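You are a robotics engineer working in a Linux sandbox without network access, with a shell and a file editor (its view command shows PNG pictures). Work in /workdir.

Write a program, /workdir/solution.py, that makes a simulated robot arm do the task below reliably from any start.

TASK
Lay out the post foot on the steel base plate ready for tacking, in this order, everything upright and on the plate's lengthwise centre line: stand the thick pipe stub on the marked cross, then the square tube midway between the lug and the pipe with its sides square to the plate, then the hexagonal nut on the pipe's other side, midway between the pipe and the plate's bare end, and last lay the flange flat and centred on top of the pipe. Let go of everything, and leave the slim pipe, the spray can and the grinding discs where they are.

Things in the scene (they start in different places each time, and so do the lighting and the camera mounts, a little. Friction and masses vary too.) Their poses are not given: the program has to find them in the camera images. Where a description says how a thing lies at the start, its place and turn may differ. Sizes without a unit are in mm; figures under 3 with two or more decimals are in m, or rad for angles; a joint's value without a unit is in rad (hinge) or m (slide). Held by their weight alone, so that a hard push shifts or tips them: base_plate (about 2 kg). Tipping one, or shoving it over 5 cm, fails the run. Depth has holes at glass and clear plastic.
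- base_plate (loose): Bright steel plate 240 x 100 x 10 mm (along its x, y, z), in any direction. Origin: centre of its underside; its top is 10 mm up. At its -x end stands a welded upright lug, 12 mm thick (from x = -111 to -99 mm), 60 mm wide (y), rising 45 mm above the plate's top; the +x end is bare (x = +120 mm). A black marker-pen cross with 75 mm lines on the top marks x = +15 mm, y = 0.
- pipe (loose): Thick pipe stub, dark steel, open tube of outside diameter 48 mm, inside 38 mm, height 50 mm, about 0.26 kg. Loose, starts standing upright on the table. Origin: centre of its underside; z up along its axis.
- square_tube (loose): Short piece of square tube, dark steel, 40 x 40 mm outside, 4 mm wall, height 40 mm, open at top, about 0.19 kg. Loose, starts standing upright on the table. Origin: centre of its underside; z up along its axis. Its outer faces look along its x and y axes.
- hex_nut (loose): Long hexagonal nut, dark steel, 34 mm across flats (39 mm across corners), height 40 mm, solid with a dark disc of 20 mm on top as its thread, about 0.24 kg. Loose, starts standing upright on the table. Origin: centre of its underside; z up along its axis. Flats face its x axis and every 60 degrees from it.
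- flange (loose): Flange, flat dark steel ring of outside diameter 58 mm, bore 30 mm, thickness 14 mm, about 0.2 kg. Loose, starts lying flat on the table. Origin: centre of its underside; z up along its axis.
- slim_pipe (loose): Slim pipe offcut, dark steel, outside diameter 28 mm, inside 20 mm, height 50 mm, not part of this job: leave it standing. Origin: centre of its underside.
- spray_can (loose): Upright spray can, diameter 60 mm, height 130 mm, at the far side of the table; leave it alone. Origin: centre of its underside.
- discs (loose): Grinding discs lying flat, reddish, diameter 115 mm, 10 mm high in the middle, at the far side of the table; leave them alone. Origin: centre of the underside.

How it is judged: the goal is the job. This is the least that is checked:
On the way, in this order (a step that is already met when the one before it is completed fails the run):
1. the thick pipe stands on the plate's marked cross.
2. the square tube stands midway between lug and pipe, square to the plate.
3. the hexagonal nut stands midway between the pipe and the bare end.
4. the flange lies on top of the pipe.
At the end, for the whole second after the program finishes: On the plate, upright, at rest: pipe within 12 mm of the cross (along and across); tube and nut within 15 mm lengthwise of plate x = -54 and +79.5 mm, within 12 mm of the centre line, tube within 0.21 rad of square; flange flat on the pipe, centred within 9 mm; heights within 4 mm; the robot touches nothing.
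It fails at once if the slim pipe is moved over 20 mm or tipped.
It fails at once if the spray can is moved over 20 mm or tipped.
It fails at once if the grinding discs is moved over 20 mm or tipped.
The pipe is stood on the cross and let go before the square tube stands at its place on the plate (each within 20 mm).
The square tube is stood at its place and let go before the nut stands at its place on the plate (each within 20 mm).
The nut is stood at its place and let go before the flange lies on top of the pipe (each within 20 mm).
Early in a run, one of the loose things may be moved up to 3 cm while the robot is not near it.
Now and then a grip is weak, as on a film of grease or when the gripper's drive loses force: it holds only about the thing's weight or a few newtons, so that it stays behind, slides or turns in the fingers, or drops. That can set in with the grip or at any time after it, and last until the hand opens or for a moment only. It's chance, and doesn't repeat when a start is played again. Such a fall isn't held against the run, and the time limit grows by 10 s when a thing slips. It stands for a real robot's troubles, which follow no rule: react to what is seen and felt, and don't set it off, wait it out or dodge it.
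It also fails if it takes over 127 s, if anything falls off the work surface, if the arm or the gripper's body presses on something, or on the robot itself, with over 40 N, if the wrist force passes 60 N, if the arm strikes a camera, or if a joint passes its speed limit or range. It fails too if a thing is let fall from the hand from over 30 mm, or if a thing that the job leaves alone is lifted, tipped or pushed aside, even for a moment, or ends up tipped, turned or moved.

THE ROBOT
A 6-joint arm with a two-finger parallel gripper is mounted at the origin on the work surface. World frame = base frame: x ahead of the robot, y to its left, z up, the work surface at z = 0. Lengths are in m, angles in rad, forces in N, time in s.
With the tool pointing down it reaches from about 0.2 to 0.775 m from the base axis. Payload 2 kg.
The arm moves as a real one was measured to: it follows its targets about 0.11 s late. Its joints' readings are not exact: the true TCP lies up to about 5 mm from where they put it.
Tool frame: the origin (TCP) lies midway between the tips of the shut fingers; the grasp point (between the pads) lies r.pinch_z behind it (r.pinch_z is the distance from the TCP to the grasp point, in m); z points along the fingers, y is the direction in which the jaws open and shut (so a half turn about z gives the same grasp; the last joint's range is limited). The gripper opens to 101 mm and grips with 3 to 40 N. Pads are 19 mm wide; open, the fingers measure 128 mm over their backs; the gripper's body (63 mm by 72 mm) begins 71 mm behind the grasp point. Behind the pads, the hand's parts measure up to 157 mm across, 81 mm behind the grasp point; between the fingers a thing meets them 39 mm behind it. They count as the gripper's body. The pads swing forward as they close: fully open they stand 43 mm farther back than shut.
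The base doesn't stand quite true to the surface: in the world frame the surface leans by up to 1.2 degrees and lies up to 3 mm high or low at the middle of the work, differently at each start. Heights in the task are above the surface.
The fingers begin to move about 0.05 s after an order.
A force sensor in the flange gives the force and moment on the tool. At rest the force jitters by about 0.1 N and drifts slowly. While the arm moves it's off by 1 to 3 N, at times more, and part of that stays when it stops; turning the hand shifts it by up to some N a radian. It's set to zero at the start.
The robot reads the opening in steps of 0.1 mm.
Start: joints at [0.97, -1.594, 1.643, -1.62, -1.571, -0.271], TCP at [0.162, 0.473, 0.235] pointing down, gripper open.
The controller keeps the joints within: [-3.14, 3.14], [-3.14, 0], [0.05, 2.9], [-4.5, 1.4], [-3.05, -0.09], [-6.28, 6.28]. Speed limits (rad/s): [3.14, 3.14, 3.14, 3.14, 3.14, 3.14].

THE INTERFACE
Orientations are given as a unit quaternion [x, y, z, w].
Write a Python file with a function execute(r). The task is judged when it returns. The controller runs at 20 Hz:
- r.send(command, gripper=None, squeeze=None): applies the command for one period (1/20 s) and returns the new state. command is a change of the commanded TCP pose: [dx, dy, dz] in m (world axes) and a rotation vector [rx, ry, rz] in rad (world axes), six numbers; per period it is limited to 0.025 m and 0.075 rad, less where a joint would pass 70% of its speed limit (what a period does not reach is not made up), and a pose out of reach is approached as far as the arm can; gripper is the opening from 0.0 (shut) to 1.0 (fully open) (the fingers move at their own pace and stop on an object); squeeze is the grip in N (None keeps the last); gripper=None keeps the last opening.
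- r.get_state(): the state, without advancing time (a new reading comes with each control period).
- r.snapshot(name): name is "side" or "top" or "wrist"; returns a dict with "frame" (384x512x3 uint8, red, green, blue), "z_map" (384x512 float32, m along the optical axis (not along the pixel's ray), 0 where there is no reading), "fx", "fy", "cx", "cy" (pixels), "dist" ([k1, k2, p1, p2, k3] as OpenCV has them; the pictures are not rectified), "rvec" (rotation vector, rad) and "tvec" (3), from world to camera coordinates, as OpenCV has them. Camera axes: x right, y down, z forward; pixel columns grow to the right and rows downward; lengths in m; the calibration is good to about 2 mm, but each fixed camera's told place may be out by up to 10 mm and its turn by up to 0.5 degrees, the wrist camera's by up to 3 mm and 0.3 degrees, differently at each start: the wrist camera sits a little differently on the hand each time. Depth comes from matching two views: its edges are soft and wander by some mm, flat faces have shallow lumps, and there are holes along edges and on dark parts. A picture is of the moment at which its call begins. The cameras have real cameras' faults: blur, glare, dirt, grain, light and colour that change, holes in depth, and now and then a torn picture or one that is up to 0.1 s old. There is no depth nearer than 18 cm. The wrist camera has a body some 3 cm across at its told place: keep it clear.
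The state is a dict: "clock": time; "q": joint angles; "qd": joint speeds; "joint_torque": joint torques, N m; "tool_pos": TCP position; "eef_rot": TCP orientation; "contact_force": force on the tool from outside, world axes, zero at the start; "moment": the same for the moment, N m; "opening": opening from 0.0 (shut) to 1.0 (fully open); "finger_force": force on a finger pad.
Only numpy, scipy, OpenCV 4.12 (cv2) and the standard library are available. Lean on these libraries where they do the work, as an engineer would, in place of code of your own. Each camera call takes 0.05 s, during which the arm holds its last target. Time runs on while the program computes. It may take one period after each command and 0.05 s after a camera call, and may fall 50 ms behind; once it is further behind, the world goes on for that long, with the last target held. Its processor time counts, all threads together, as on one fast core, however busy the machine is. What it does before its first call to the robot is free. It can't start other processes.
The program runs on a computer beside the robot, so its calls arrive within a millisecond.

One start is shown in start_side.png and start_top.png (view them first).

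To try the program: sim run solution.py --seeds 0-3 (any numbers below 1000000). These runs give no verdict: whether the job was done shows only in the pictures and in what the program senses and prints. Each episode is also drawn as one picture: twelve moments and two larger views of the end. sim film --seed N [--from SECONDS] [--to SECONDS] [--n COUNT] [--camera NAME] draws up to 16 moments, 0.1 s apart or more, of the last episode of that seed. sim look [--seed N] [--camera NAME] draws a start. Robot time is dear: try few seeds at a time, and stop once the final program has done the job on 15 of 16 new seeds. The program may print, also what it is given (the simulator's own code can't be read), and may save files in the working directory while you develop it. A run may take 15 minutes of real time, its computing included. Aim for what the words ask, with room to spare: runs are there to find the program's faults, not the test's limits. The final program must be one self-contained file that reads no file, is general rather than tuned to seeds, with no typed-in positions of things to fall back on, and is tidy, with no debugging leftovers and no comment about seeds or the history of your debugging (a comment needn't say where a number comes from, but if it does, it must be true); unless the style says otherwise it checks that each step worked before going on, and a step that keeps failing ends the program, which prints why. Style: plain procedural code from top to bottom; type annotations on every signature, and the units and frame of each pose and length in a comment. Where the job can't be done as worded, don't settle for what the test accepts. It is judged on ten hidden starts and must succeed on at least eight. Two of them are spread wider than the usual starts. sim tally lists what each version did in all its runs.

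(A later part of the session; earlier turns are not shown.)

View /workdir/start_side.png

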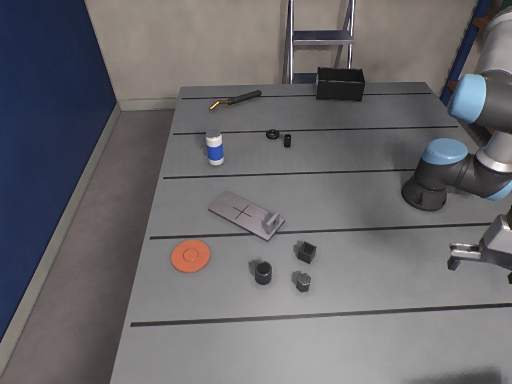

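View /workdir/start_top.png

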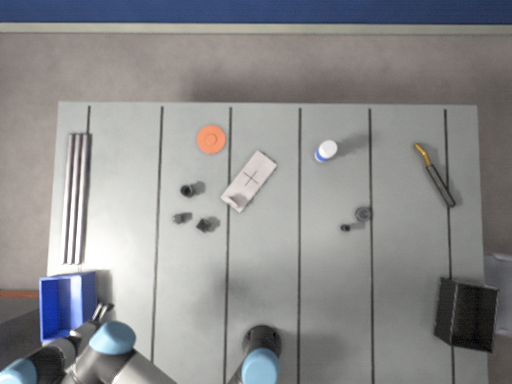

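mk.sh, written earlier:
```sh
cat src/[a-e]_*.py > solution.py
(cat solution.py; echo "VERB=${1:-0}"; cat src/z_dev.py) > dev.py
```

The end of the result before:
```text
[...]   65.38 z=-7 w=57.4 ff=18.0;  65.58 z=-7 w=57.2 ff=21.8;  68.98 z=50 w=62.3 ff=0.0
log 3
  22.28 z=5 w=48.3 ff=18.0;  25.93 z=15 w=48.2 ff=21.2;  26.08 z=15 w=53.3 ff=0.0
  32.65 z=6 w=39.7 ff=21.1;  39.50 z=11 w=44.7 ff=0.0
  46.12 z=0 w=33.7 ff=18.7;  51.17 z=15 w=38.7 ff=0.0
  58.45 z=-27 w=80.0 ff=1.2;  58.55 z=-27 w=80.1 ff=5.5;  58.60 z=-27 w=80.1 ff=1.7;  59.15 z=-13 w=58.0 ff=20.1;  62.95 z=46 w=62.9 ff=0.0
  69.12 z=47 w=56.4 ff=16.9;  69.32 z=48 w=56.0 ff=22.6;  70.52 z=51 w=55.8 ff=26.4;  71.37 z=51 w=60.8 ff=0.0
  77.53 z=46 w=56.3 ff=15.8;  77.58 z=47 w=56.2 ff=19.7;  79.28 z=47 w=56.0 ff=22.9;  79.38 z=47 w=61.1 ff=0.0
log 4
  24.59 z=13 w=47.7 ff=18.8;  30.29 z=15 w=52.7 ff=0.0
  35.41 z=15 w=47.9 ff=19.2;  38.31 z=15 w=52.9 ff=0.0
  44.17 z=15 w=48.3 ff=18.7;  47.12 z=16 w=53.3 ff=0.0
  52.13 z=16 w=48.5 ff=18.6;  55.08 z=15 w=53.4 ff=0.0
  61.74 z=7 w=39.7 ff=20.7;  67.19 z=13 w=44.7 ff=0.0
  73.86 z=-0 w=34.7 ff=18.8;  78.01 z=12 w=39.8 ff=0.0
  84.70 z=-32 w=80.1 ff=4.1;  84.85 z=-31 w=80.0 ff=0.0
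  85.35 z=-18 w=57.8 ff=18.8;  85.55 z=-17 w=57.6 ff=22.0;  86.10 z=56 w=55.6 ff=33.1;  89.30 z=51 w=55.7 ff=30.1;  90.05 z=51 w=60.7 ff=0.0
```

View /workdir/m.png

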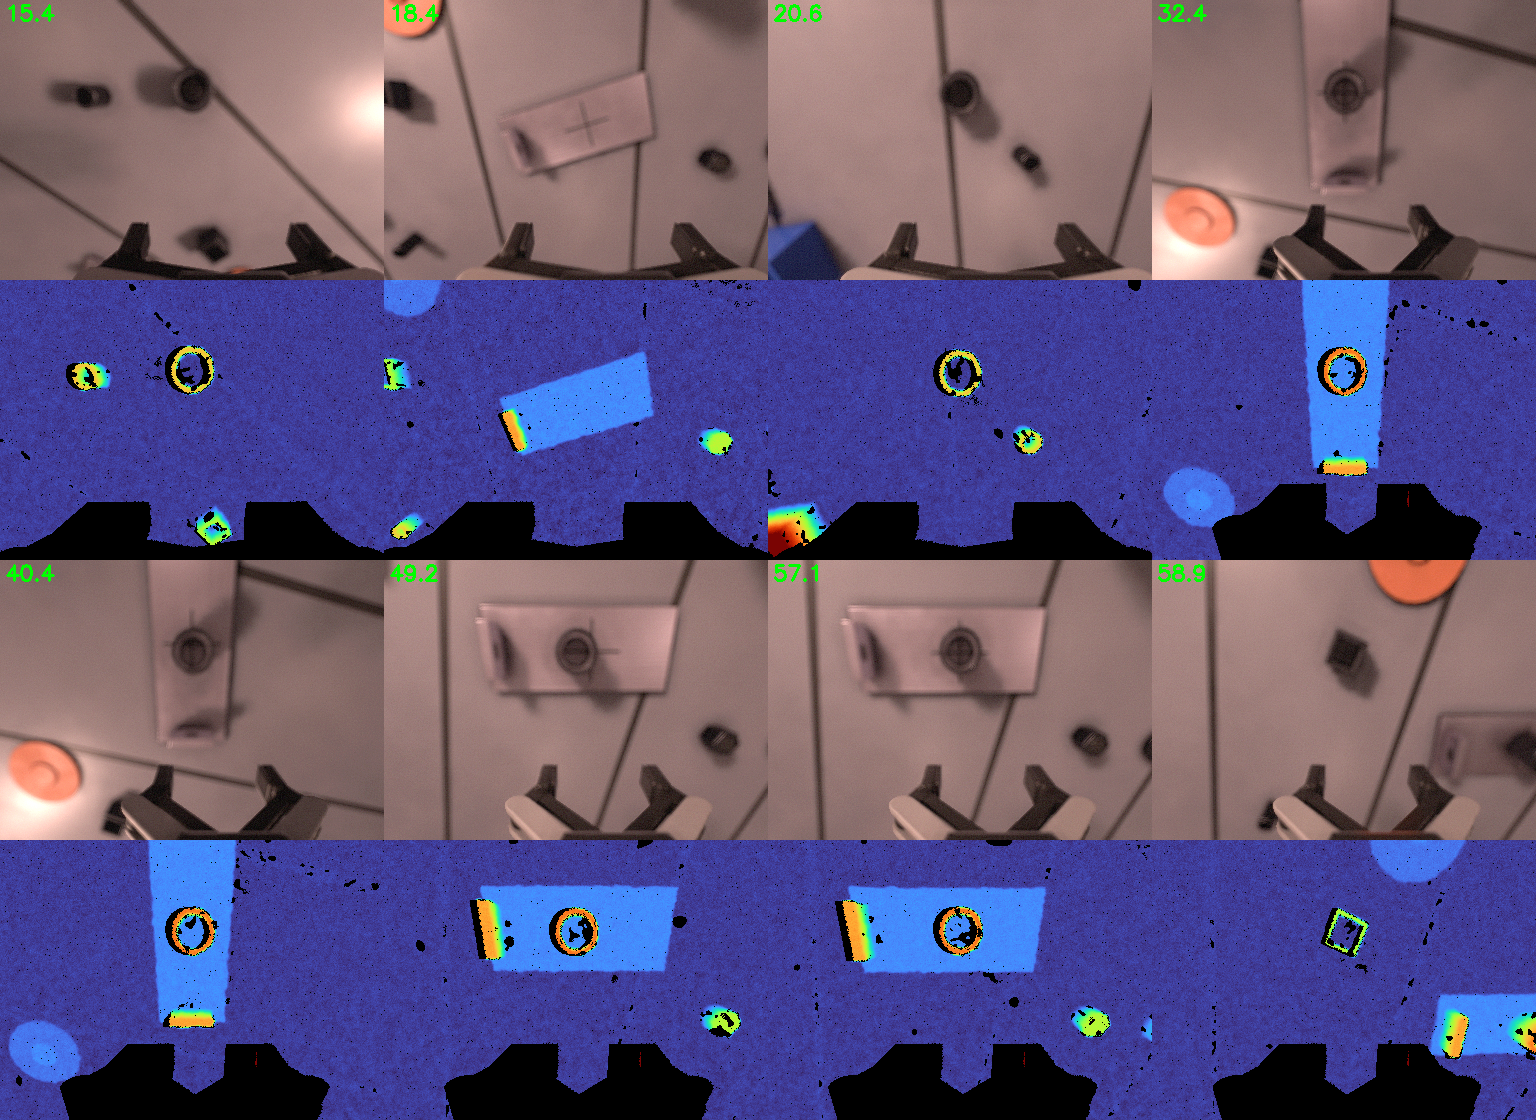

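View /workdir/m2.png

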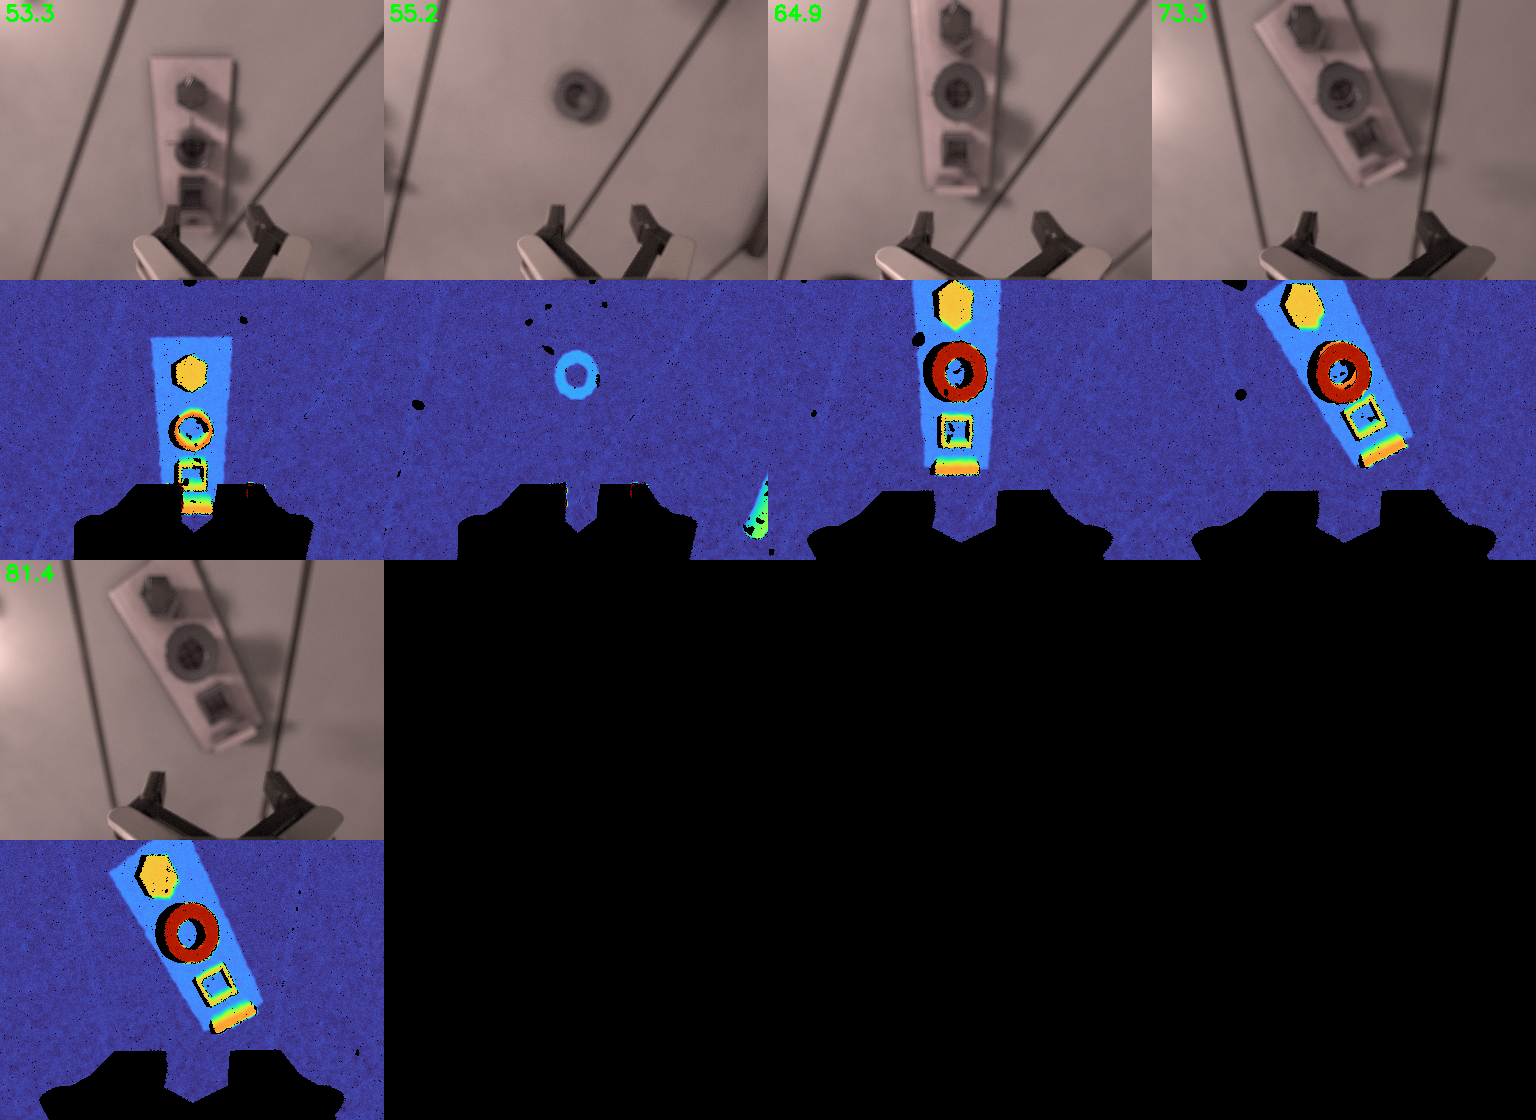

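```bash
cd /workdir; cat > p2.py <<'E'
from ed import *
fn('e_task','confirm','''
def confirm(rig: dict, name: str, xy: np.ndarray) -> dict | None:
    """Look closely for a thing near xy (m, world).

    Returns its "pose", its "base" (m above the table) and the "view", or None.
    """
    # A part stands on the table, leans on the plate's edge, stands on the plate or is in its place.
    bases = [0.0] if name == "plate" else sorted({0.0, 0.005, 0.010, JOB[name]["base"]})  # m
    for _ in range(3):
        if name == "plate":
            view = look_at(rig, xy + turned([0.05, 0], bearing(xy)), [bearing(xy)], LOOK_Z + 0.06)
        elif is_over_plate(rig, xy):
            # With the hand across the plate, both its ends are in the picture.
            view = look_at(rig, xy, hand_yaws(xy, rig["plate"][2] + np.pi / 2, np.pi))
        else:
            view = look_at(rig, xy)
        fits = [(*locate(view, name, base, xy, 0.09), base) for base in bases]
        pose, score, base = max(fits, key=lambda fit: fit[1])
        if score < 0.3:
            return None
        if score >= GOOD_SCORE and np.linalg.norm(pose[:2] - xy) < 0.02:
            return dict(pose=pose, base=base, view=view)
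        xy = pose[:2]
    return None
''')
E
cat > t3.py <<'E'
import pickle
from solution import *
np.set_printoptions(precision=4,suppress=True)
# top-face plane statistics of confirmed parts
for i in range(5):
  sh,log=pickle.load(open(f'd/r{i}.pkl','rb'))
  for p in sh[6:]:
    v=make_view(p,np.zeros(3))
    for n in JOB:
      for b in sorted({0,.01,JOB[n]['base']}):
        ps,s=locate(v,n,b,v['eye'],0.02)
        if s>0.5:
            H=slice_heights(v,b+SHAPES[n]['height'],ps,35,0.001)-b-SHAPES[n]['height']
            T=outline_template(SHAPES[n],ps[2],35,0.001); m=(T>0.9*T.max())&(abs(H)<0.012)
            y,x=np.nonzero(m);A=np.c_[(x-35)*.001,(y-35)*.001,np.ones(len(x))];k=np.ones(len(x),bool)
            for th in(.004,.003,.002,.002):
                c=np.linalg.lstsq(A[k],H[m][k],rcond=None)[0];k=abs(H[m]-A@c)<th
            print(i,n,b,round(s,2),'med',round(1000*np.median(H[m]),1),'tilt',round(np.hypot(*c[:2]),3),'h',round(c[2]*1000,1),round(k.mean(),2))
E
python3 t3.py
```

```text
0 pipe 0 0.65 med -0.8 tilt 0.018 h -0.6 0.82
0 pipe 0 0.61 med -0.7 tilt 0.022 h -0.6 0.89
0 pipe 0 0.63 med -0.4 tilt 0.014 h -0.4 0.89
0 pipe 0 0.63 med -0.5 tilt 0.019 h -0.5 0.83
0 pipe 0.01 0.62 med -0.3 tilt 0.014 h -0.2 0.87
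0 tube 0 0.67 med -0.9 tilt 0.007 h -0.7 0.81
0 tube 0.01 0.68 med -0.6 tilt 0.018 h -0.4 0.79
0 nut 0 0.77 med 0.2 tilt 0.017 h 0.3 0.96
0 nut 0 0.76 med 0.2 tilt 0.011 h 0.2 0.98
0 nut 0.01 0.84 med 0.4 tilt 0.01 h 0.4 0.97
0 pipe 0.01 0.62 med -0.3 tilt 0.011 h -0.3 0.91
0 nut 0.01 0.82 med 0.2 tilt 0.018 h 0.2 0.95
0 pipe 0.01 0.53 med -0.2 tilt 0.011 h -0.1 0.9
0 nut 0.01 0.83 med 0.3 tilt 0.016 h 0.3 0.97
0 flange 0 0.87 med -0.4 tilt 0.007 h -0.3 0.86
0 flange 0.06 0.68 med 0.1 tilt 0.004 h 0.1 0.94
0 flange 0.06 0.69 med 0.1 tilt 0.004 h 0.1 0.95
0 flange 0.06 0.7 med 0.1 tilt 0.005 h 0.1 0.95
0 flange 0.06 0.71 med 0.1 tilt 0.001 h 0.2 0.95
1 pipe 0 0.64 med -0.7 tilt 0.007 h -0.6 0.85
1 pipe 0 0.62 med -0.5 tilt 0.016 h -0.4 0.86
1 pipe 0 0.64 med -0.7 tilt 0.016 h -0.6 0.88
1 tube 0.01 0.51 med -1.1 tilt 0.026 h -1.0 0.81
1 pipe 0 0.65 med -0.6 tilt 0.006 h -0.5 0.87
1 pipe 0.01 0.62 med -0.6 tilt 0.02 h -0.5 0.87
1 tube 0 0.72 med -0.5 tilt 0.02 h -0.5 0.88
1 tube 0.01 0.68 med -1.0 tilt 0.003 h -0.7 0.82
1 nut 0 0.85 med 0.1 tilt 0.004 h 0.1 0.96
1 nut 0.01 0.85 med -0.1 tilt 0.014 h -0.1 0.96
1 flange 0 0.88 med -0.4 tilt 0.004 h -0.3 0.84
1 flange 0.06 0.73 med -0.2 tilt 0.006 h -0.2 0.95
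2 pipe 0 0.66 med -0.7 tilt 0.025 h -0.5 0.82
2 pipe 0 0.67 med -0.6 tilt 0.025 h -0.5 0.9
2 pipe 0 0.67 med -0.7 tilt 0.025 h -0.5 0.87
2 pipe 0 0.68 med -0.6 tilt 0.026 h -0.4 0.87
2 pipe 0.01 0.67 med -0.6 tilt 0.025 h -0.6 0.86
2 tube 0 0.73 med -0.9 tilt 0.036 h -0.7 0.79
2 tube 0.01 0.67 med -0.8 tilt 0.019 h -0.7 0.78
2 nut 0 0.83 med 0.1 tilt 0.02 h 0.1 0.96
2 nut 0.01 0.83 med 0.0 tilt 0.015 h 0.1 0.96
2 flange 0 0.89 med -0.3 tilt 0.005 h -0.2 0.86
2 flange 0 0.89 med -0.4 tilt 0.005 h -0.2 0.87
2 flange 0.06 0.73 med -0.1 tilt 0.006 h -0.1 0.94
3 pipe 0 0.64 med -1.0 tilt 0.018 h -0.8 0.82
3 pipe 0 0.63 med -0.9 tilt 0.03 h -0.7 0.85
3 pipe 0 0.63 med -0.8 tilt 0.017 h -0.7 0.87
3 pipe 0 0.67 med -0.7 tilt 0.016 h -0.6 0.88
3 pipe 0.01 0.65 med -0.6 tilt 0.018 h -0.6 0.84
3 tube 0 0.64 med -0.6 tilt 0.025 h -0.6 0.81
3 tube 0.01 0.66 med -0.7 tilt 0.011 h -0.6 0.81
3 nut 0 0.84 med 0.0 tilt 0.011 h 0.1 0.93
3 nut 0.01 0.84 med 0.1 tilt 0.006 h 0.1 0.96
3 flange 0 0.88 med -0.4 tilt 0.008 h -0.3 0.86
3 flange 0.06 0.71 med -0.2 tilt 0.005 h -0.2 0.94
3 flange 0.06 0.74 med -0.3 tilt 0.001 h -0.2 0.93
3 flange 0.06 0.73 med -0.2 tilt 0.008 h -0.2 0.94
4 pipe 0 0.62 med -0.7 tilt 0.015 h -0.7 0.89
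4 pipe 0 0.57 med -0.6 tilt 0.013 h -0.6 0.88
4 pipe 0 0.58 med -0.6 tilt 0.012 h -0.6 0.89
4 pipe 0 0.58 med -0.8 tilt 0.015 h -0.8 0.87
4 pipe 0.01 0.65 med -0.8 tilt 0.016 h -0.6 0.87
4 pipe 0.01 0.61 med -0.8 tilt 0.007 h -0.7 0.88
4 pipe 0.01 0.63 med -0.8 tilt 0.011 h -0.7 0.85
4 pipe 0.01 0.61 med -0.8 tilt 0.018 h -0.7 0.87
4 tube 0 0.63 med -0.9 tilt 0.029 h -0.8 0.86
4 tube 0.01 0.62 med -0.9 tilt 0.018 h -0.9 0.81
4 nut 0 0.75 med -0.1 tilt 0.02 h -0.0 0.94
4 nut 0.01 0.79 med -0.1 tilt 0.005 h -0.0 0.95
4 flange 0 0.76 med -0.5 tilt 0.002 h -0.3 0.81
4 flange 0.06 0.62 med -0.3 tilt 0.004 h -0.3 0.96
```

```bash
cd /workdir; cat > p2.py <<'E'
from ed import *
rep('a_head','''    "plate": dict''','''    "slim pipe": dict(width=0.028, bore=0.020, height=0.050, sides=0, turn=0.0),
    "plate": dict''')
rep('a_head','''ATTEMPTS =''','''HEIGHT_TOLERANCE = 0.003  # m
TILT_TOLERANCE = 0.08    # rad, top face against table
ATTEMPTS =''')
rep('c_vision','''    band = min(shape["height"] / 2, 0.007)  # m either side of the level that count as on it
''','''    below = min(shape["height"] / 2, 0.007)  # m under the level that still count as on it
    over = 0.015 if base == LEANING else 0.005  # m over it, likewise
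''')
rep('c_vision','[above < -band, above <= 0.005, above > 0.005]','[above < -below, above <= over, above > over]')
rep('a_head','LUG_X =','LEANING = 0.005       # m, nominal base of a part that leans on the plate\'s edge\nLUG_X =')
rep('c_vision','def facing_bare_end','''def looks_like_another(view: dict, name: str, base: float, pose: np.ndarray, score: float) -> bool:
    """Whether another part's outline fits better where a part (base in m) matched with this score."""
    level = base + SHAPES[name]["height"]
    return any(locate(view, other, level - SHAPES[other]["height"], pose, 0.01)[1] > score
               for other in ("pipe", "tube", "nut", "slim pipe") if other != name)


def measure_top(view: dict, name: str, base: float, pose: np.ndarray) -> tuple[float, float]:
    """True base (m above the table) and tilt (rad) of a part matched at a nominal base (m)."""
    half, cell = 35, 0.001  # cells, m
    above = slice_heights(view, base + SHAPES[name]["height"], pose, half, cell) - base - SHAPES[name]["height"]
    weights = outline_template(SHAPES[name], pose[2], half, cell)
    face = (weights > 0.9 * weights.max()) & (above > -0.007) & (above < 0.015)
    plane = fit_plane(np.column_stack([(np.argwhere(face) - half) * cell, above[face]]), (0.005, 0.003, 0.002))
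    return base + float(plane[2]), float(np.arctan(np.hypot(*plane[:2])))


def facing_bare_end''')
rep('c_vision','def make_view','''def fit_plane(points: np.ndarray, bands: tuple[float, ...]) -> np.ndarray:
    """[a, b, c] of z = a x + b y + c through points (m), dropping those beyond each band (m) in turn."""
    basis = np.column_stack([points[:, :2], np.ones(len(points))])
    plane = np.linalg.lstsq(basis, points[:, 2], rcond=None)[0]
    for band in bands:
        close = np.abs(points[:, 2] - basis @ plane) < band
        plane = np.linalg.lstsq(basis[close], points[close, 2], rcond=None)[0]
    return plane


def make_view''')
rep('c_vision','''    basis = np.column_stack([sample[:, :2], np.ones(len(sample))])
    flat = np.ones(len(sample), bool)
    for band in (0.012, 0.006, 0.004, 0.003, 0.002, 0.002):  # m
        table = np.linalg.lstsq(basis[flat], sample[flat, 2], rcond=None)[0]
        flat = np.abs(sample[:, 2] - basis @ table) < band
''','''    table = fit_plane(sample, (0.012, 0.006, 0.004, 0.003, 0.002))
''')
fn('e_task','confirm','''
def is_by_plate(rig: dict, xy: np.ndarray, margin: float) -> bool:
    """Whether xy (m, world) is within margin (m) of the plate, once the plate has been found."""
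    if rig["plate"] is None:
        return False
    local = turned(xy[:2] - rig["plate"][:2], -rig["plate"][2])  # m, plate frame
    return bool(np.all(np.abs(local) < np.array([SHAPES["plate"]["length"], SHAPES["plate"]["width"]]) / 2 + margin))


def spot_part(rig: dict, view: dict, name: str, xy: np.ndarray) -> tuple[np.ndarray, float, float]:
    """Pose, score and nominal base (m) of the best match for a part near xy (m, world)."""
    fits = [(*locate(view, name, 0.0, xy, 0.09), 0.0)]
    if is_by_plate(rig, xy, 0.12):
        raised = [(*locate(view, name, base, xy, 0.09), base)
                  for base in {LEANING, SHAPES["plate"]["height"], JOB[name]["base"]}]
        fits += [fit for fit in raised if is_by_plate(rig, fit[0], part_radius(name))]
    return max(fits, key=lambda fit: fit[1])


def confirm_part(rig: dict, name: str, xy: np.ndarray) -> dict | None:
    """Look closely for a part near xy (m, world).

    Returns its "pose", "base" (m above the table), "tilt" (rad) and the "view", or None.
    """
    for _ in range(3):
        # With the hand across the plate, both its ends are in the picture.
        yaws = hand_yaws(xy, rig["plate"][2] + np.pi / 2, np.pi) if is_by_plate(rig, xy, 0.0) else None
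        view = look_at(rig, xy, yaws)
        pose, score, base = spot_part(rig, view, name, xy)
        if score < FAIR_SCORE:
            return None
        if score >= GOOD_SCORE and np.linalg.norm(pose[:2] - xy) < 0.02:
            if looks_like_another(view, name, base, pose, score):
                return None
            base, tilt = measure_top(view, name, base, pose)
            return dict(pose=pose, base=base, tilt=tilt, view=view)
        xy = pose[:2]
    return None


def confirm_plate(rig: dict, xy: np.ndarray) -> dict | None:
    """Look at the whole plate near xy (m, world); returns its "pose" and the "view", or None."""
    view = look_at(rig, xy + turned([0.05, 0], bearing(xy)), [bearing(xy)], LOOK_Z + 0.06)
    pose, score = locate(view, "plate", 0.0, xy, 0.09)
    return dict(pose=facing_bare_end(view, pose), view=view) if score >= GOOD_SCORE else None
''')
fn('e_task','find','''
def find(rig: dict, name: str, last_seen: np.ndarray | None = None) -> dict:
    """Find a part where it was last seen (m, world), or else a part or the plate anywhere.

    The result is that of confirm_part or confirm_plate.
    """
    if last_seen is not None and (found := confirm_part(rig, name, last_seen[:2])):
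        return found
    for radius in (None, 0.52, 0.70):  # m; the first round uses the views at hand
        if radius:
            survey(rig, radius)
        guesses = [search(view, name, 0.0, 0.88 * view["eye"], 0.22) for view in rig["survey"]]
        tried = []
        for pose, score in sorted(guesses, key=lambda guess: -guess[1]):
            xy = pose[:2]
            if score > FAIR_SCORE and 0.2 < np.hypot(*xy) < 0.8 and all(np.hypot(*(xy - old)) > 0.03 for old in tried):
                tried.append(xy)
                if found := confirm_plate(rig, xy) if name == "plate" else confirm_part(rig, name, xy):
                    return found
    raise RuntimeError(f"the {name} cannot be found upright anywhere")
''')
rep('a_head','GOOD_SCORE =','FAIR_SCORE = 0.30     # least match score worth a closer look\nGOOD_SCORE =')
rep('e_task','''    if score > 0.3:
        rig["plate"], rig["plate_view"] = pose, view
    return score > 0.3''','''    if score >= GOOD_SCORE:
        rig["plate"], rig["plate_view"] = pose, view
    return score >= GOOD_SCORE''')
rep('e_task','facing_bare_end(plate["view"], plate["pose"]), plate["view"]','plate["pose"], plate["view"]')
rep('e_task','''        map=np''','''        z_fix=0.0,  # m, world: added to the TCP heights that the camera gives
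        plate=None,  # pose
        map=np''')
rep('e_task','''    if found["base"] != JOB[name]["base"] or not follow_plate(rig, found["view"]):
        return False
''','''    seated = abs(found["base"] - JOB[name]["base"]) < HEIGHT_TOLERANCE and found["tilt"] < TILT_TOLERANCE
    if not (seated and follow_plate(rig, found["view"])):
        return False
''')
rep('e_task','''            grip_z = rig["pos"][2] + drop
''','''            touched_z = rig["pos"][2] + drop
            if found["base"] < HEIGHT_TOLERANCE:
                rig["z_fix"] += touched_z - grip_z
            grip_z = touched_z
''')
fn('e_task','tcp_z','''
def tcp_z(rig: dict, view: dict, name: str, xy: np.ndarray, base: float) -> float:
    """World z (m) of the TCP holding a part at xy (m, world), its underside `base` m above the table."""
    return table_z(view, xy) + rig["z_fix"] + base + JOB[name]["tips"] - tip_rise(SHAPES[name]["width"])
''')
s=open('src/e_task.py').read().replace('= tcp_z(view','= tcp_z(rig, view').replace(', tcp_z(view',', tcp_z(rig, view').replace('as by confirm)','as by confirm_part)');open('src/e_task.py','w').write(s)
fn('b_motion','has_part','''
def is_lost(state: dict, name: str) -> bool:
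    """Whether the fingers have shut past the width of the part they held, and press on nothing."""
    return state["opening"] * FULL_OPENING < SHAPES[name]["width"] - 0.005 and state["finger_force"] < 1.0
''')
rep('b_motion','''        step(rig, pos, start_yaw + share * (yaw - start_yaw))
        if holding and not has_part(rig, holding):''','''        state = step(rig, pos, start_yaw + share * (yaw - start_yaw))
        if holding and is_lost(state, holding):''')
rep('b_motion','not has_part(rig, holding)','is_lost(state, holding)')
fn('b_motion','set_jaws','''
def set_jaws(rig: dict, opening: float) -> float:
    """Move the fingers towards an opening (m); returns the opening (m) at which they stop."""
    order_jaws(rig, opening)
    readings = []
    while len(readings) < 4 or (np.ptp(readings[-3:]) > 0.0003 and len(readings) < 40):
        readings.append(step(rig, rig["pos"], rig["yaw"])["opening"] * FULL_OPENING)
    return readings[-1]
''')
rep('e_task','''    set_jaws(rig, shape["width"] - 0.010)
    if not has_part(rig, name):
''','''    if abs(set_jaws(rig, shape["width"] - 0.010) - shape["width"]) > 0.004:
''')
rep('z_dev',"_wrap('confirm',lambda a,o:(a[1],o and (o['pose'],o['base'])))","pass")
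rep('z_dev',"    _wrap('feel_down',lambda a,o:(o,np.array([a[0]['pos'][2]-a[1]]),a[3:]))","""    _wrap('feel_down',lambda a,o:(o,np.array([a[0]['pos'][2]-a[1]]),a[3:]))
    _wrap('confirm_part',lambda a,o:(a[1],o and (o['pose'],round(o['base'],4),round(o['tilt'],2))))""")
rep('z_dev',"o=f(*a,**k); print","o=f(*a,**k)\n        if fn!='feel_down' or o or a[3:]: print")
rep('z_dev',"; return o","\n        return o")
E
python3 p2.py; sh mk.sh 0; sim run dev.py --seeds 6-11
```

```text
seed 6: ran (71.52 s, 0.67 s of it while the program computed)
  peaks (forces smoothed over 0.04 s; joint_speed as a share of its limit): {'wrist_N': 15.4, 'joint_speed': 0.5}
  printed:
        10.9 confirm_part ('pipe', (array([0.3134, 0.3639, 0.    ]), -0.0006, 0.02))
        15.5 calibrate_camera [-0.0001 -0.0007]
        21.23 confirm_part ('pipe', (array([0.3124, 0.3639, 0.    ]), -0.0004, 0.02))
        29.88 feel_down (True, array([-0.0024]), ('pipe',))
        32.48 confirm_part ('pipe', (array([ 0.5344, -0.0436,  0.    ]), 0.0093, 0.02))
    pipe: +0.7 mm along, -0.7 mm across, +0.00 rad
        34.55 confirm_part ('tube', (array([ 0.4997, -0.3991,  0.2618]), -0.0004, 0.03))
        42.8 feel_down (True, array([-0.0023]), ('tube',))
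        46.02 confirm_part ('tube', (array([0.4862, 0.0057, 0.8029]), 0.0094, 0.02))
    tube: +1.4 mm along, -0.0 mm across, +0.01 rad
        47.54 confirm_part ('nut', (array([0.5863, 0.18  , 0.0262]), 0.0, 0.02))
        55.29 feel_down (True, array([-0.0011]), ('nut',))
        58.5 confirm_part ('nut', (array([ 0.5814, -0.0869,  0.8465]), 0.0099, 0.0))
    nut: +0.0 mm along, +1.4 mm across, +0.00 rad
        59.95 confirm_part ('flange', (array([ 0.4637, -0.2731,  0.    ]), -0.0003, 0.01))
        63.25 feel_down (True, array([-0.0059]), ())
        68.1 feel_down (True, array([-0.0019]), ('flange',))
        70.15 confirm_part ('flange', (array([ 0.5344, -0.0436,  0.    ]), 0.0599, 0.0))
    flange: +0.7 mm along, -0.7 mm across, +0.00 rad
    done at 70.2 s
    log 7
seed 7: ran (69.08 s, 0.78 s of it while the program computed)
  peaks (forces smoothed over 0.04 s; joint_speed as a share of its limit): {'wrist_N': 19.84, 'joint_speed': 0.48}
  printed:
        8.45 confirm_part ('pipe', (array([ 0.6049, -0.2584,  0.    ]), -0.0005, 0.02))
        14.1 calibrate_camera [ 0.0005 -0.0025]
        18.28 confirm_part ('pipe', (array([ 0.6029, -0.2604,  0.    ]), -0.0007, 0.02))
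        26.03 feel_down (True, array([-0.0026]), ('pipe',))
        28.68 confirm_part ('pipe', (array([0.5053, 0.044 , 0.    ]), 0.0093, 0.02))
    pipe: +2.0 mm along, +0.3 mm across, +0.00 rad
        30.32 confirm_part ('tube', (array([0.5274, 0.3229, 1.2479]), -0.0007, 0.03))
        38.57 feel_down (True, array([-0.0026]), ('tube',))
        41.79 confirm_part ('tube', (array([0.5139, 0.1134, 1.405 ]), 0.0093, 0.03))
    tube: +1.3 mm along, -1.8 mm across, -0.03 rad
        43.27 confirm_part ('nut', (array([0.6193, 0.298 , 0.2007]), -0.0, 0.0))
        51.67 feel_down (True, array([-0.0015]), ('nut',))
        54.88 confirm_part ('nut', (array([ 0.4963, -0.0188, -0.0873]), 0.0098, 0.0))
    nut: -0.1 mm along, +1.0 mm across, +0.00 rad
        57.33 confirm_part ('flange', (array([0.3673, 0.287 , 0.    ]), -0.0003, 0.01))
        60.53 feel_down (True, array([-0.0052]), ())
        65.58 feel_down (True, array([-0.0022]), ('flange',))
        67.68 confirm_part ('flange', (array([0.5043, 0.043 , 0.    ]), 0.0596, 0.0))
    flange: +1.1 mm along, -0.9 mm across, +0.00 rad
    done at 67.7 s
    log 5
seed 8: ran (73.54 s, 0.79 s of it while the program computed)
  peaks (forces smoothed over 0.04 s; joint_speed as a share of its limit): {'wrist_N': 13.99, 'joint_speed': 0.49}
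  printed:
        10.6 confirm_part ('pipe', (array([0.3764, 0.2999, 0.    ]), -0.0008, 0.0))
        15.3 calibrate_camera [ 0.0005 -0.0017]
        19.82 confirm_part ('pipe', (array([0.3754, 0.2989, 0.    ]), -0.0006, 0.01))
        28.73 feel_down (True, array([-0.0029]), ('pipe',))
        31.38 confirm_part ('pipe', (array([0.4713, 0.0459, 0.    ]), 0.0093, 0.01))
    pipe: -1.0 mm along, +0.3 mm across, +0.00 rad
        33.47 confirm_part ('tube', (array([ 0.5789, -0.3164,  1.4748]), -0.0008, 0.01))
        42.82 feel_down (True, array([-0.0022]), ('tube',))
        46.08 confirm_part ('tube', (array([ 0.4886, -0.0199,  0.2618]), 0.0092, 0.0))
    tube: +0.0 mm along, +0.0 mm across, +0.01 rad
        48.05 confirm_part ('nut', (array([ 0.3049, -0.3494,  0.0349]), -0.0002, 0.01))
        57.05 feel_down (True, array([-0.0019]), ('nut',))
        60.26 confirm_part ('nut', (array([0.4551, 0.1094, 0.2094]), 0.0098, 0.02))
    nut: +0.0 mm along, +0.0 mm across, +0.00 rad
        61.56 confirm_part ('flange', (array([0.5343, 0.237 , 0.    ]), -0.0003, 0.01))
        64.86 feel_down (True, array([-0.006]), ())
        69.61 feel_down (True, array([-0.0019]), ('flange',))
        72.16 confirm_part ('flange', (array([0.4703, 0.0469, 0.    ]), 0.0596, 0.0))
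    flange: +1.2 mm along, +0.7 mm across, +0.00 rad
    done at 72.2 s
    log 6
seed 9: ran (73.27 s, 0.72 s of it while the program computed)
  peaks (forces smoothed over 0.04 s; joint_speed as a share of its limit): {'wrist_N': 8.34, 'joint_speed': 0.52}
  printed:
        8.3 confirm_part ('pipe', (array([ 0.3527, -0.3601,  0.    ]), -0.0003, 0.02))
        14.25 calibrate_camera [-0.0003 -0.0004]
        19.4 confirm_part ('pipe', (array([ 0.3517, -0.3601,  0.    ]), -0.0004, 0.02))
        28.75 feel_down (True, array([-0.0012]), ('pipe',))
        32.05 confirm_part ('pipe', (array([ 0.5659, -0.0404,  0.    ]), 0.0098, 0.02))
    pipe: -1.0 mm along, +0.2 mm across, +0.00 rad
        34.14 confirm_part ('tube', (array([0.5474, 0.3379, 0.5498]), -0.0003, 0.02))
        43.19 feel_down (True, array([-0.0021]), ('tube',))
        46.46 confirm_part ('tube', (array([ 0.5795, -0.1072,  0.192 ]), 0.0095, 0.02))
    tube: -0.4 mm along, -2.0 mm across, +0.01 rad
        48.93 confirm_part ('nut', (array([0.3944, 0.3529, 0.0262]), 0.0002, 0.01))
        56.03 feel_down (True, array([-0.0021]), ('nut',))
        59.29 confirm_part ('nut', (array([0.5532, 0.024 , 0.1571]), 0.0104, 0.01))
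    nut: +1.3 mm along, +1.8 mm across, +0.00 rad
        61.39 confirm_part ('flange', (array([ 0.4549, -0.3584,  0.    ]), -0.0002, 0.0))
        64.39 feel_down (True, array([-0.0037]), ())
        69.84 feel_down (True, array([-0.0011]), ('flange',))
        71.89 confirm_part ('flange', (array([ 0.5669, -0.0414,  0.    ]), 0.0602, 0.0))
    flange: -1.2 mm along, -0.8 mm across, +0.00 rad
    done at 71.9 s
    log 8
seed 10: ran (71.24 s, 0.79 s of it while the program computed)
  peaks (forces smoothed over 0.04 s; joint_speed as a share of its limit): {'wrist_N': 15.11, 'joint_speed': 0.47}
  printed:
        10.6 confirm_part ('pipe', (array([0.6114, 0.3039, 0.    ]), -0.0006, 0.02))
        15.3 calibrate_camera [ 0.0018 -0.0042]
        19.44 confirm_part ('pipe', (array([0.6104, 0.2999, 0.    ]), -0.0006, 0.01))
        29.24 feel_down (True, array([-0.0027]), ('pipe',))
        31.39 confirm_part ('pipe', (array([0.4513, 0.0362, 0.    ]), 0.0093, 0.02))
    pipe: +1.6 mm along, +1.2 mm across, +0.00 rad
        32.96 confirm_part ('tube', (array([ 0.462 , -0.2016,  0.1134]), -0.0006, 0.02))
        40.31 feel_down (True, array([-0.0023]), ('tube',))
        43.58 confirm_part ('tube', (array([0.4924, 0.0954, 0.925 ]), 0.0093, 0.01))
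    tube: +0.6 mm along, -0.8 mm across, -0.03 rad
        45.25 confirm_part ('nut', (array([0.3693, 0.335 , 0.0262]), 0.0001, 0.01))
        54.1 feel_down (True, array([-0.0022]), ('nut',))
        57.31 confirm_part ('nut', (array([ 0.4179, -0.0123,  0.4887]), 0.0101, 0.01))
    nut: -2.6 mm along, +1.9 mm across, +0.00 rad
        58.81 confirm_part ('flange', (array([ 0.5267, -0.2341,  0.    ]), -0.0003, 0.0))
        61.86 feel_down (True, array([-0.0039]), ())
        67.81 feel_down (True, array([-0.0014]), ('flange',))
        69.86 confirm_part ('flange', (array([0.4523, 0.0382, 0.    ]), 0.0598, 0.01))
    flange: -0.2 mm along, -1.4 mm across, +0.00 rad
    done at 69.9 s
    log 10
seed 11: ran (69.53 s, 0.78 s of it while the program computed)
  peaks (forces smoothed over 0.04 s; joint_speed as a share of its limit): {'wrist_N': 28.02, 'joint_speed': 0.5}
  printed:
        10.75 confirm_part ('pipe', (array([0.6113, 0.336 , 0.    ]), -0.0005, 0.01))
        15.5 calibrate_camera [0.0029 0.0001]
        19.81 confirm_part ('pipe', (array([0.6133, 0.335 , 0.    ]), -0.0005, 0.01))
        28.11 feel_down (True, array([-0.0026]), ('pipe',))
        30.31 confirm_part ('pipe', (array([0.4823, 0.0416, 0.    ]), 0.0095, 0.01))
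    pipe: -0.6 mm along, +2.2 mm across, +0.00 rad
        32.14 confirm_part ('tube', (array([0.5104, 0.3689, 0.9861]), -0.0004, 0.01))
        39.74 feel_down (True, array([-0.0015]), ('tube',))
        43.02 confirm_part ('tube', (array([0.5491, 0.0567, 0.2182]), 0.0093, 0.02))
    tube: +0.0 mm along, +0.0 mm across, +0.03 rad
        44.59 confirm_part ('nut', (array([0.3584, 0.2359, 0.6109]), 0.0001, 0.01))
        52.79 feel_down (True, array([0.0025]), ('nut',))
        56.05 confirm_part ('nut', (array([0.417 , 0.0313, 0.7243]), 0.0101, 0.01))
    nut: +1.2 mm along, +0.8 mm across, +0.00 rad
        58.41 confirm_part ('flange', (array([ 0.5467, -0.3591,  0.    ]), -0.0003, 0.0))
        61.31 feel_down (True, array([-0.0028]), ())
        66.06 feel_down (True, array([-0.0016]), ('flange',))
        68.16 confirm_part ('flange', (array([0.4823, 0.0416, 0.    ]), 0.0599, 0.0))
    flange: -0.0 mm along, -0.0 mm across, +0.00 rad
    done at 68.2 s
    log 9
seed 6 drawn, picture: /workdir/pics/film_15_6.png
seed 7 drawn, picture: /workdir/pics/film_15_7.png
seed 8 drawn, picture: /workdir/pics/film_15_8.png
seed 9 drawn, picture: /workdir/pics/film_15_9.png
seed 10 drawn, picture: /workdir/pics/film_15_10.png
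seed 11 drawn, picture: /workdir/pics/film_15_11.png
6 run
```

View /workdir/pics/film_15_9.png

```bash
cd /workdir; python3 ff.py 5 6 7 8 9 10; cat > t4.py <<'E'
import pickle,numpy as np,cv2
from solution import *
ims=[]
for i in range(5,11):
    sh,log=pickle.load(open(f'd/r{i}.pkl','rb'))
    rig=dict(map=np.zeros(MAP_CELLS,np.float32))
    v=make_view(sh[0],np.zeros(3)); update_map(rig,v,(v['height']>.08)&(v['height']<.16))
    for p in sh[1:11]:
        v=make_view(p,np.zeros(3)); update_map(rig,v,(np.linalg.norm(v['points'][...,:2]-v['eye'][:2],axis=2)<.28)&(v['points'][...,2]<p['state']['tool_pos'][2]-.01))
    im=cv2.resize(cv2.applyColorMap((np.clip(rig['map']/.1,0,1)*255).astype(np.uint8),cv2.COLORMAP_TURBO),None,fx=2,fy=2,interpolation=0)
    for l in log:
        if l['finger_force']>10:
            c=(l['tool_pos'][:2]-MAP_CORNER)/MAP_CELL*2; cv2.circle(im,(int(c[1]),int(c[0])),1,(255,255,255),-1)
    ims.append(im[::-1,::-1][:450])
cv2.imwrite('m.png',np.vstack([np.hstack(ims[i:i+2]) for i in (0,2,4)]))
E
python3 t4.py
```

View /workdir/m.png

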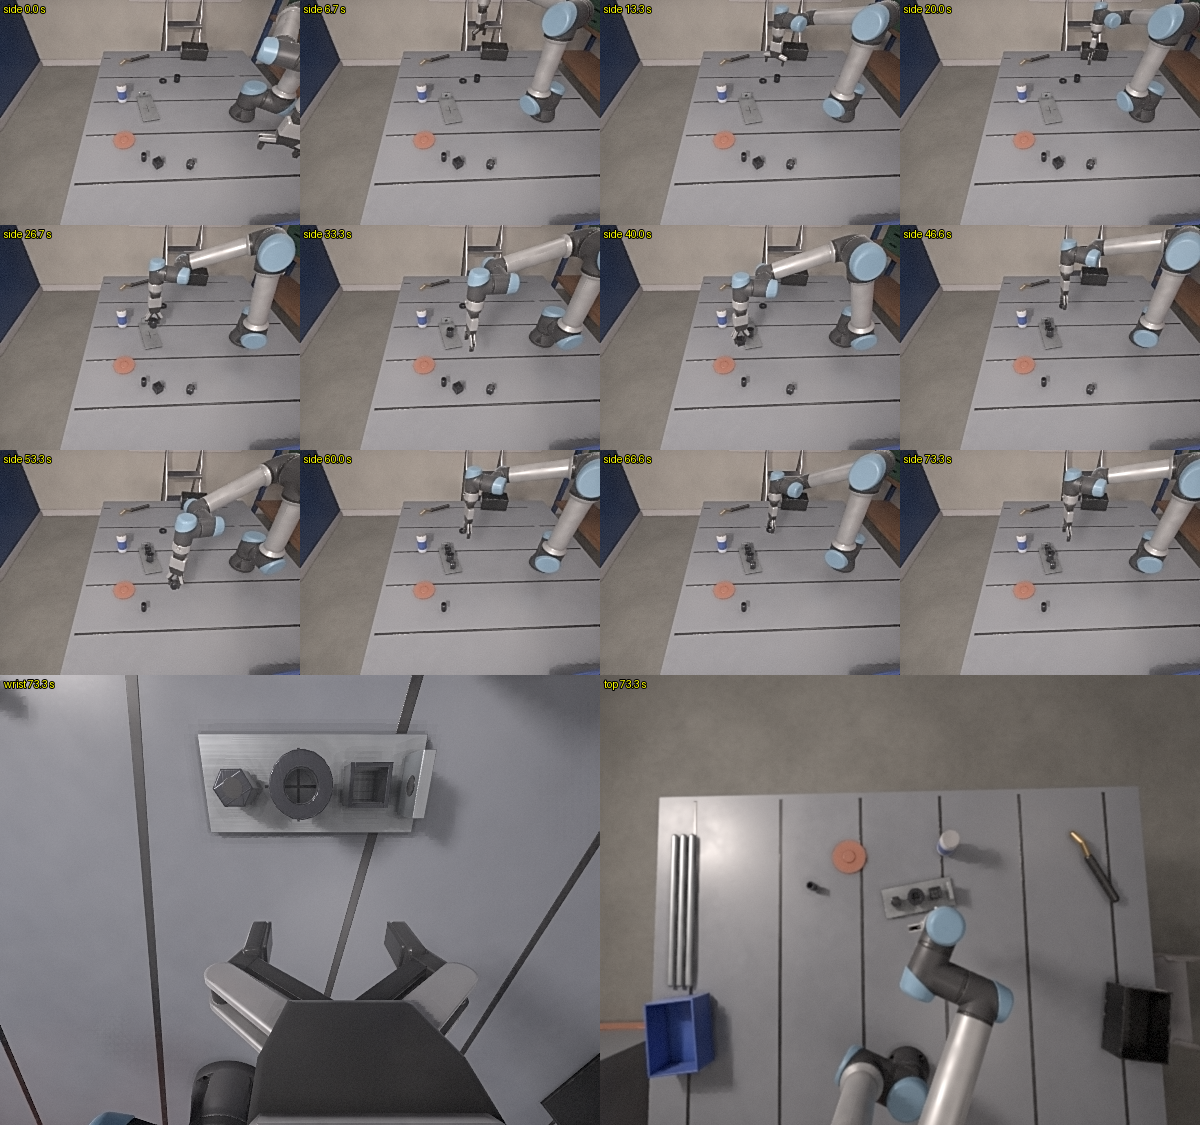

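```text
log 5
  21.33 z=6 w=48.3 ff=19.3;  26.13 z=21 w=53.3 ff=0.0
  33.17 z=12 w=39.7 ff=19.7;  38.67 z=19 w=44.8 ff=0.0
  46.12 z=14 w=33.7 ff=20.6;  51.77 z=18 w=38.7 ff=0.0
  60.48 z=-19 w=80.1 ff=7.0;  60.53 z=-19 w=80.1 ff=10.5;  60.58 z=-19 w=80.1 ff=4.0;  60.63 z=-18 w=80.0 ff=0.0
  61.13 z=-5 w=57.2 ff=14.7;  61.18 z=-5 w=57.0 ff=18.2;  61.33 z=-4 w=56.8 ff=21.7;  65.68 z=52 w=61.8 ff=0.0
log 6
  23.32 z=10 w=48.3 ff=18.2;  28.82 z=20 w=53.4 ff=0.0
  36.32 z=6 w=39.8 ff=20.2;  42.92 z=17 w=44.8 ff=0.0
  50.90 z=11 w=33.7 ff=18.5;  57.15 z=19 w=38.7 ff=0.0
  64.81 z=-24 w=80.1 ff=5.4;  64.91 z=-24 w=80.1 ff=2.3;  65.46 z=-11 w=57.4 ff=17.5;  65.66 z=-10 w=57.2 ff=21.8;  69.71 z=51 w=62.3 ff=0.0
log 7
  24.12 z=17 w=48.3 ff=18.6;  29.98 z=22 w=53.3 ff=0.0
  37.40 z=9 w=39.7 ff=20.0;  42.90 z=21 w=44.7 ff=0.0
  50.39 z=11 w=33.8 ff=19.1;  55.39 z=21 w=38.8 ff=0.0
  63.15 z=-20 w=80.0 ff=2.1;  63.20 z=-20 w=80.1 ff=6.2;  63.30 z=-20 w=80.2 ff=3.1;  63.35 z=-19 w=80.0 ff=0.0
  63.85 z=-6 w=57.7 ff=16.0;  64.05 z=-5 w=57.4 ff=22.1;  68.20 z=54 w=62.4 ff=0.0
log 8
  23.30 z=12 w=47.3 ff=16.1;  23.50 z=13 w=47.0 ff=20.1;  28.85 z=17 w=52.2 ff=0.0
  37.69 z=0 w=39.8 ff=19.0;  43.29 z=13 w=44.8 ff=0.0
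  51.83 z=4 w=33.7 ff=20.3;  56.13 z=15 w=38.7 ff=0.0
  64.34 z=-20 w=80.0 ff=2.6;  64.99 z=-6 w=57.4 ff=17.6;  65.19 z=-6 w=57.2 ff=21.6;  69.94 z=50 w=62.3 ff=0.0
log 9
  23.06 z=1 w=48.2 ff=20.7;  28.21 z=13 w=53.3 ff=0.0
  35.24 z=-2 w=39.7 ff=20.9;  39.84 z=10 w=44.7 ff=0.0
  47.49 z=0 w=33.7 ff=19.1;  49.39 z=76 w=33.4 ff=22.4;  51.99 z=17 w=33.5 ff=26.0;  52.09 z=17 w=33.5 ff=22.4;  52.89 z=17 w=38.6 ff=0.0
  61.26 z=-24 w=80.1 ff=3.8;  61.41 z=-24 w=80.0 ff=0.0
  61.91 z=-10 w=58.0 ff=19.6;  66.16 z=47 w=62.9 ff=0.0
log 10
  22.49 z=9 w=48.2 ff=20.4;  29.34 z=19 w=53.4 ff=0.0
  36.01 z=4 w=39.8 ff=18.8;  40.41 z=16 w=44.8 ff=0.0
  48.10 z=13 w=33.7 ff=19.9;  54.20 z=20 w=38.7 ff=0.0
  61.76 z=-23 w=80.0 ff=1.0;  61.81 z=-24 w=80.1 ff=5.8;  61.91 z=-24 w=80.1 ff=2.5;  62.46 z=-10 w=56.5 ff=16.3;  62.51 z=-10 w=56.3 ff=20.4;  63.91 z=65 w=55.9 ff=25.2;  67.91 z=54 w=61.0 ff=0.0
```

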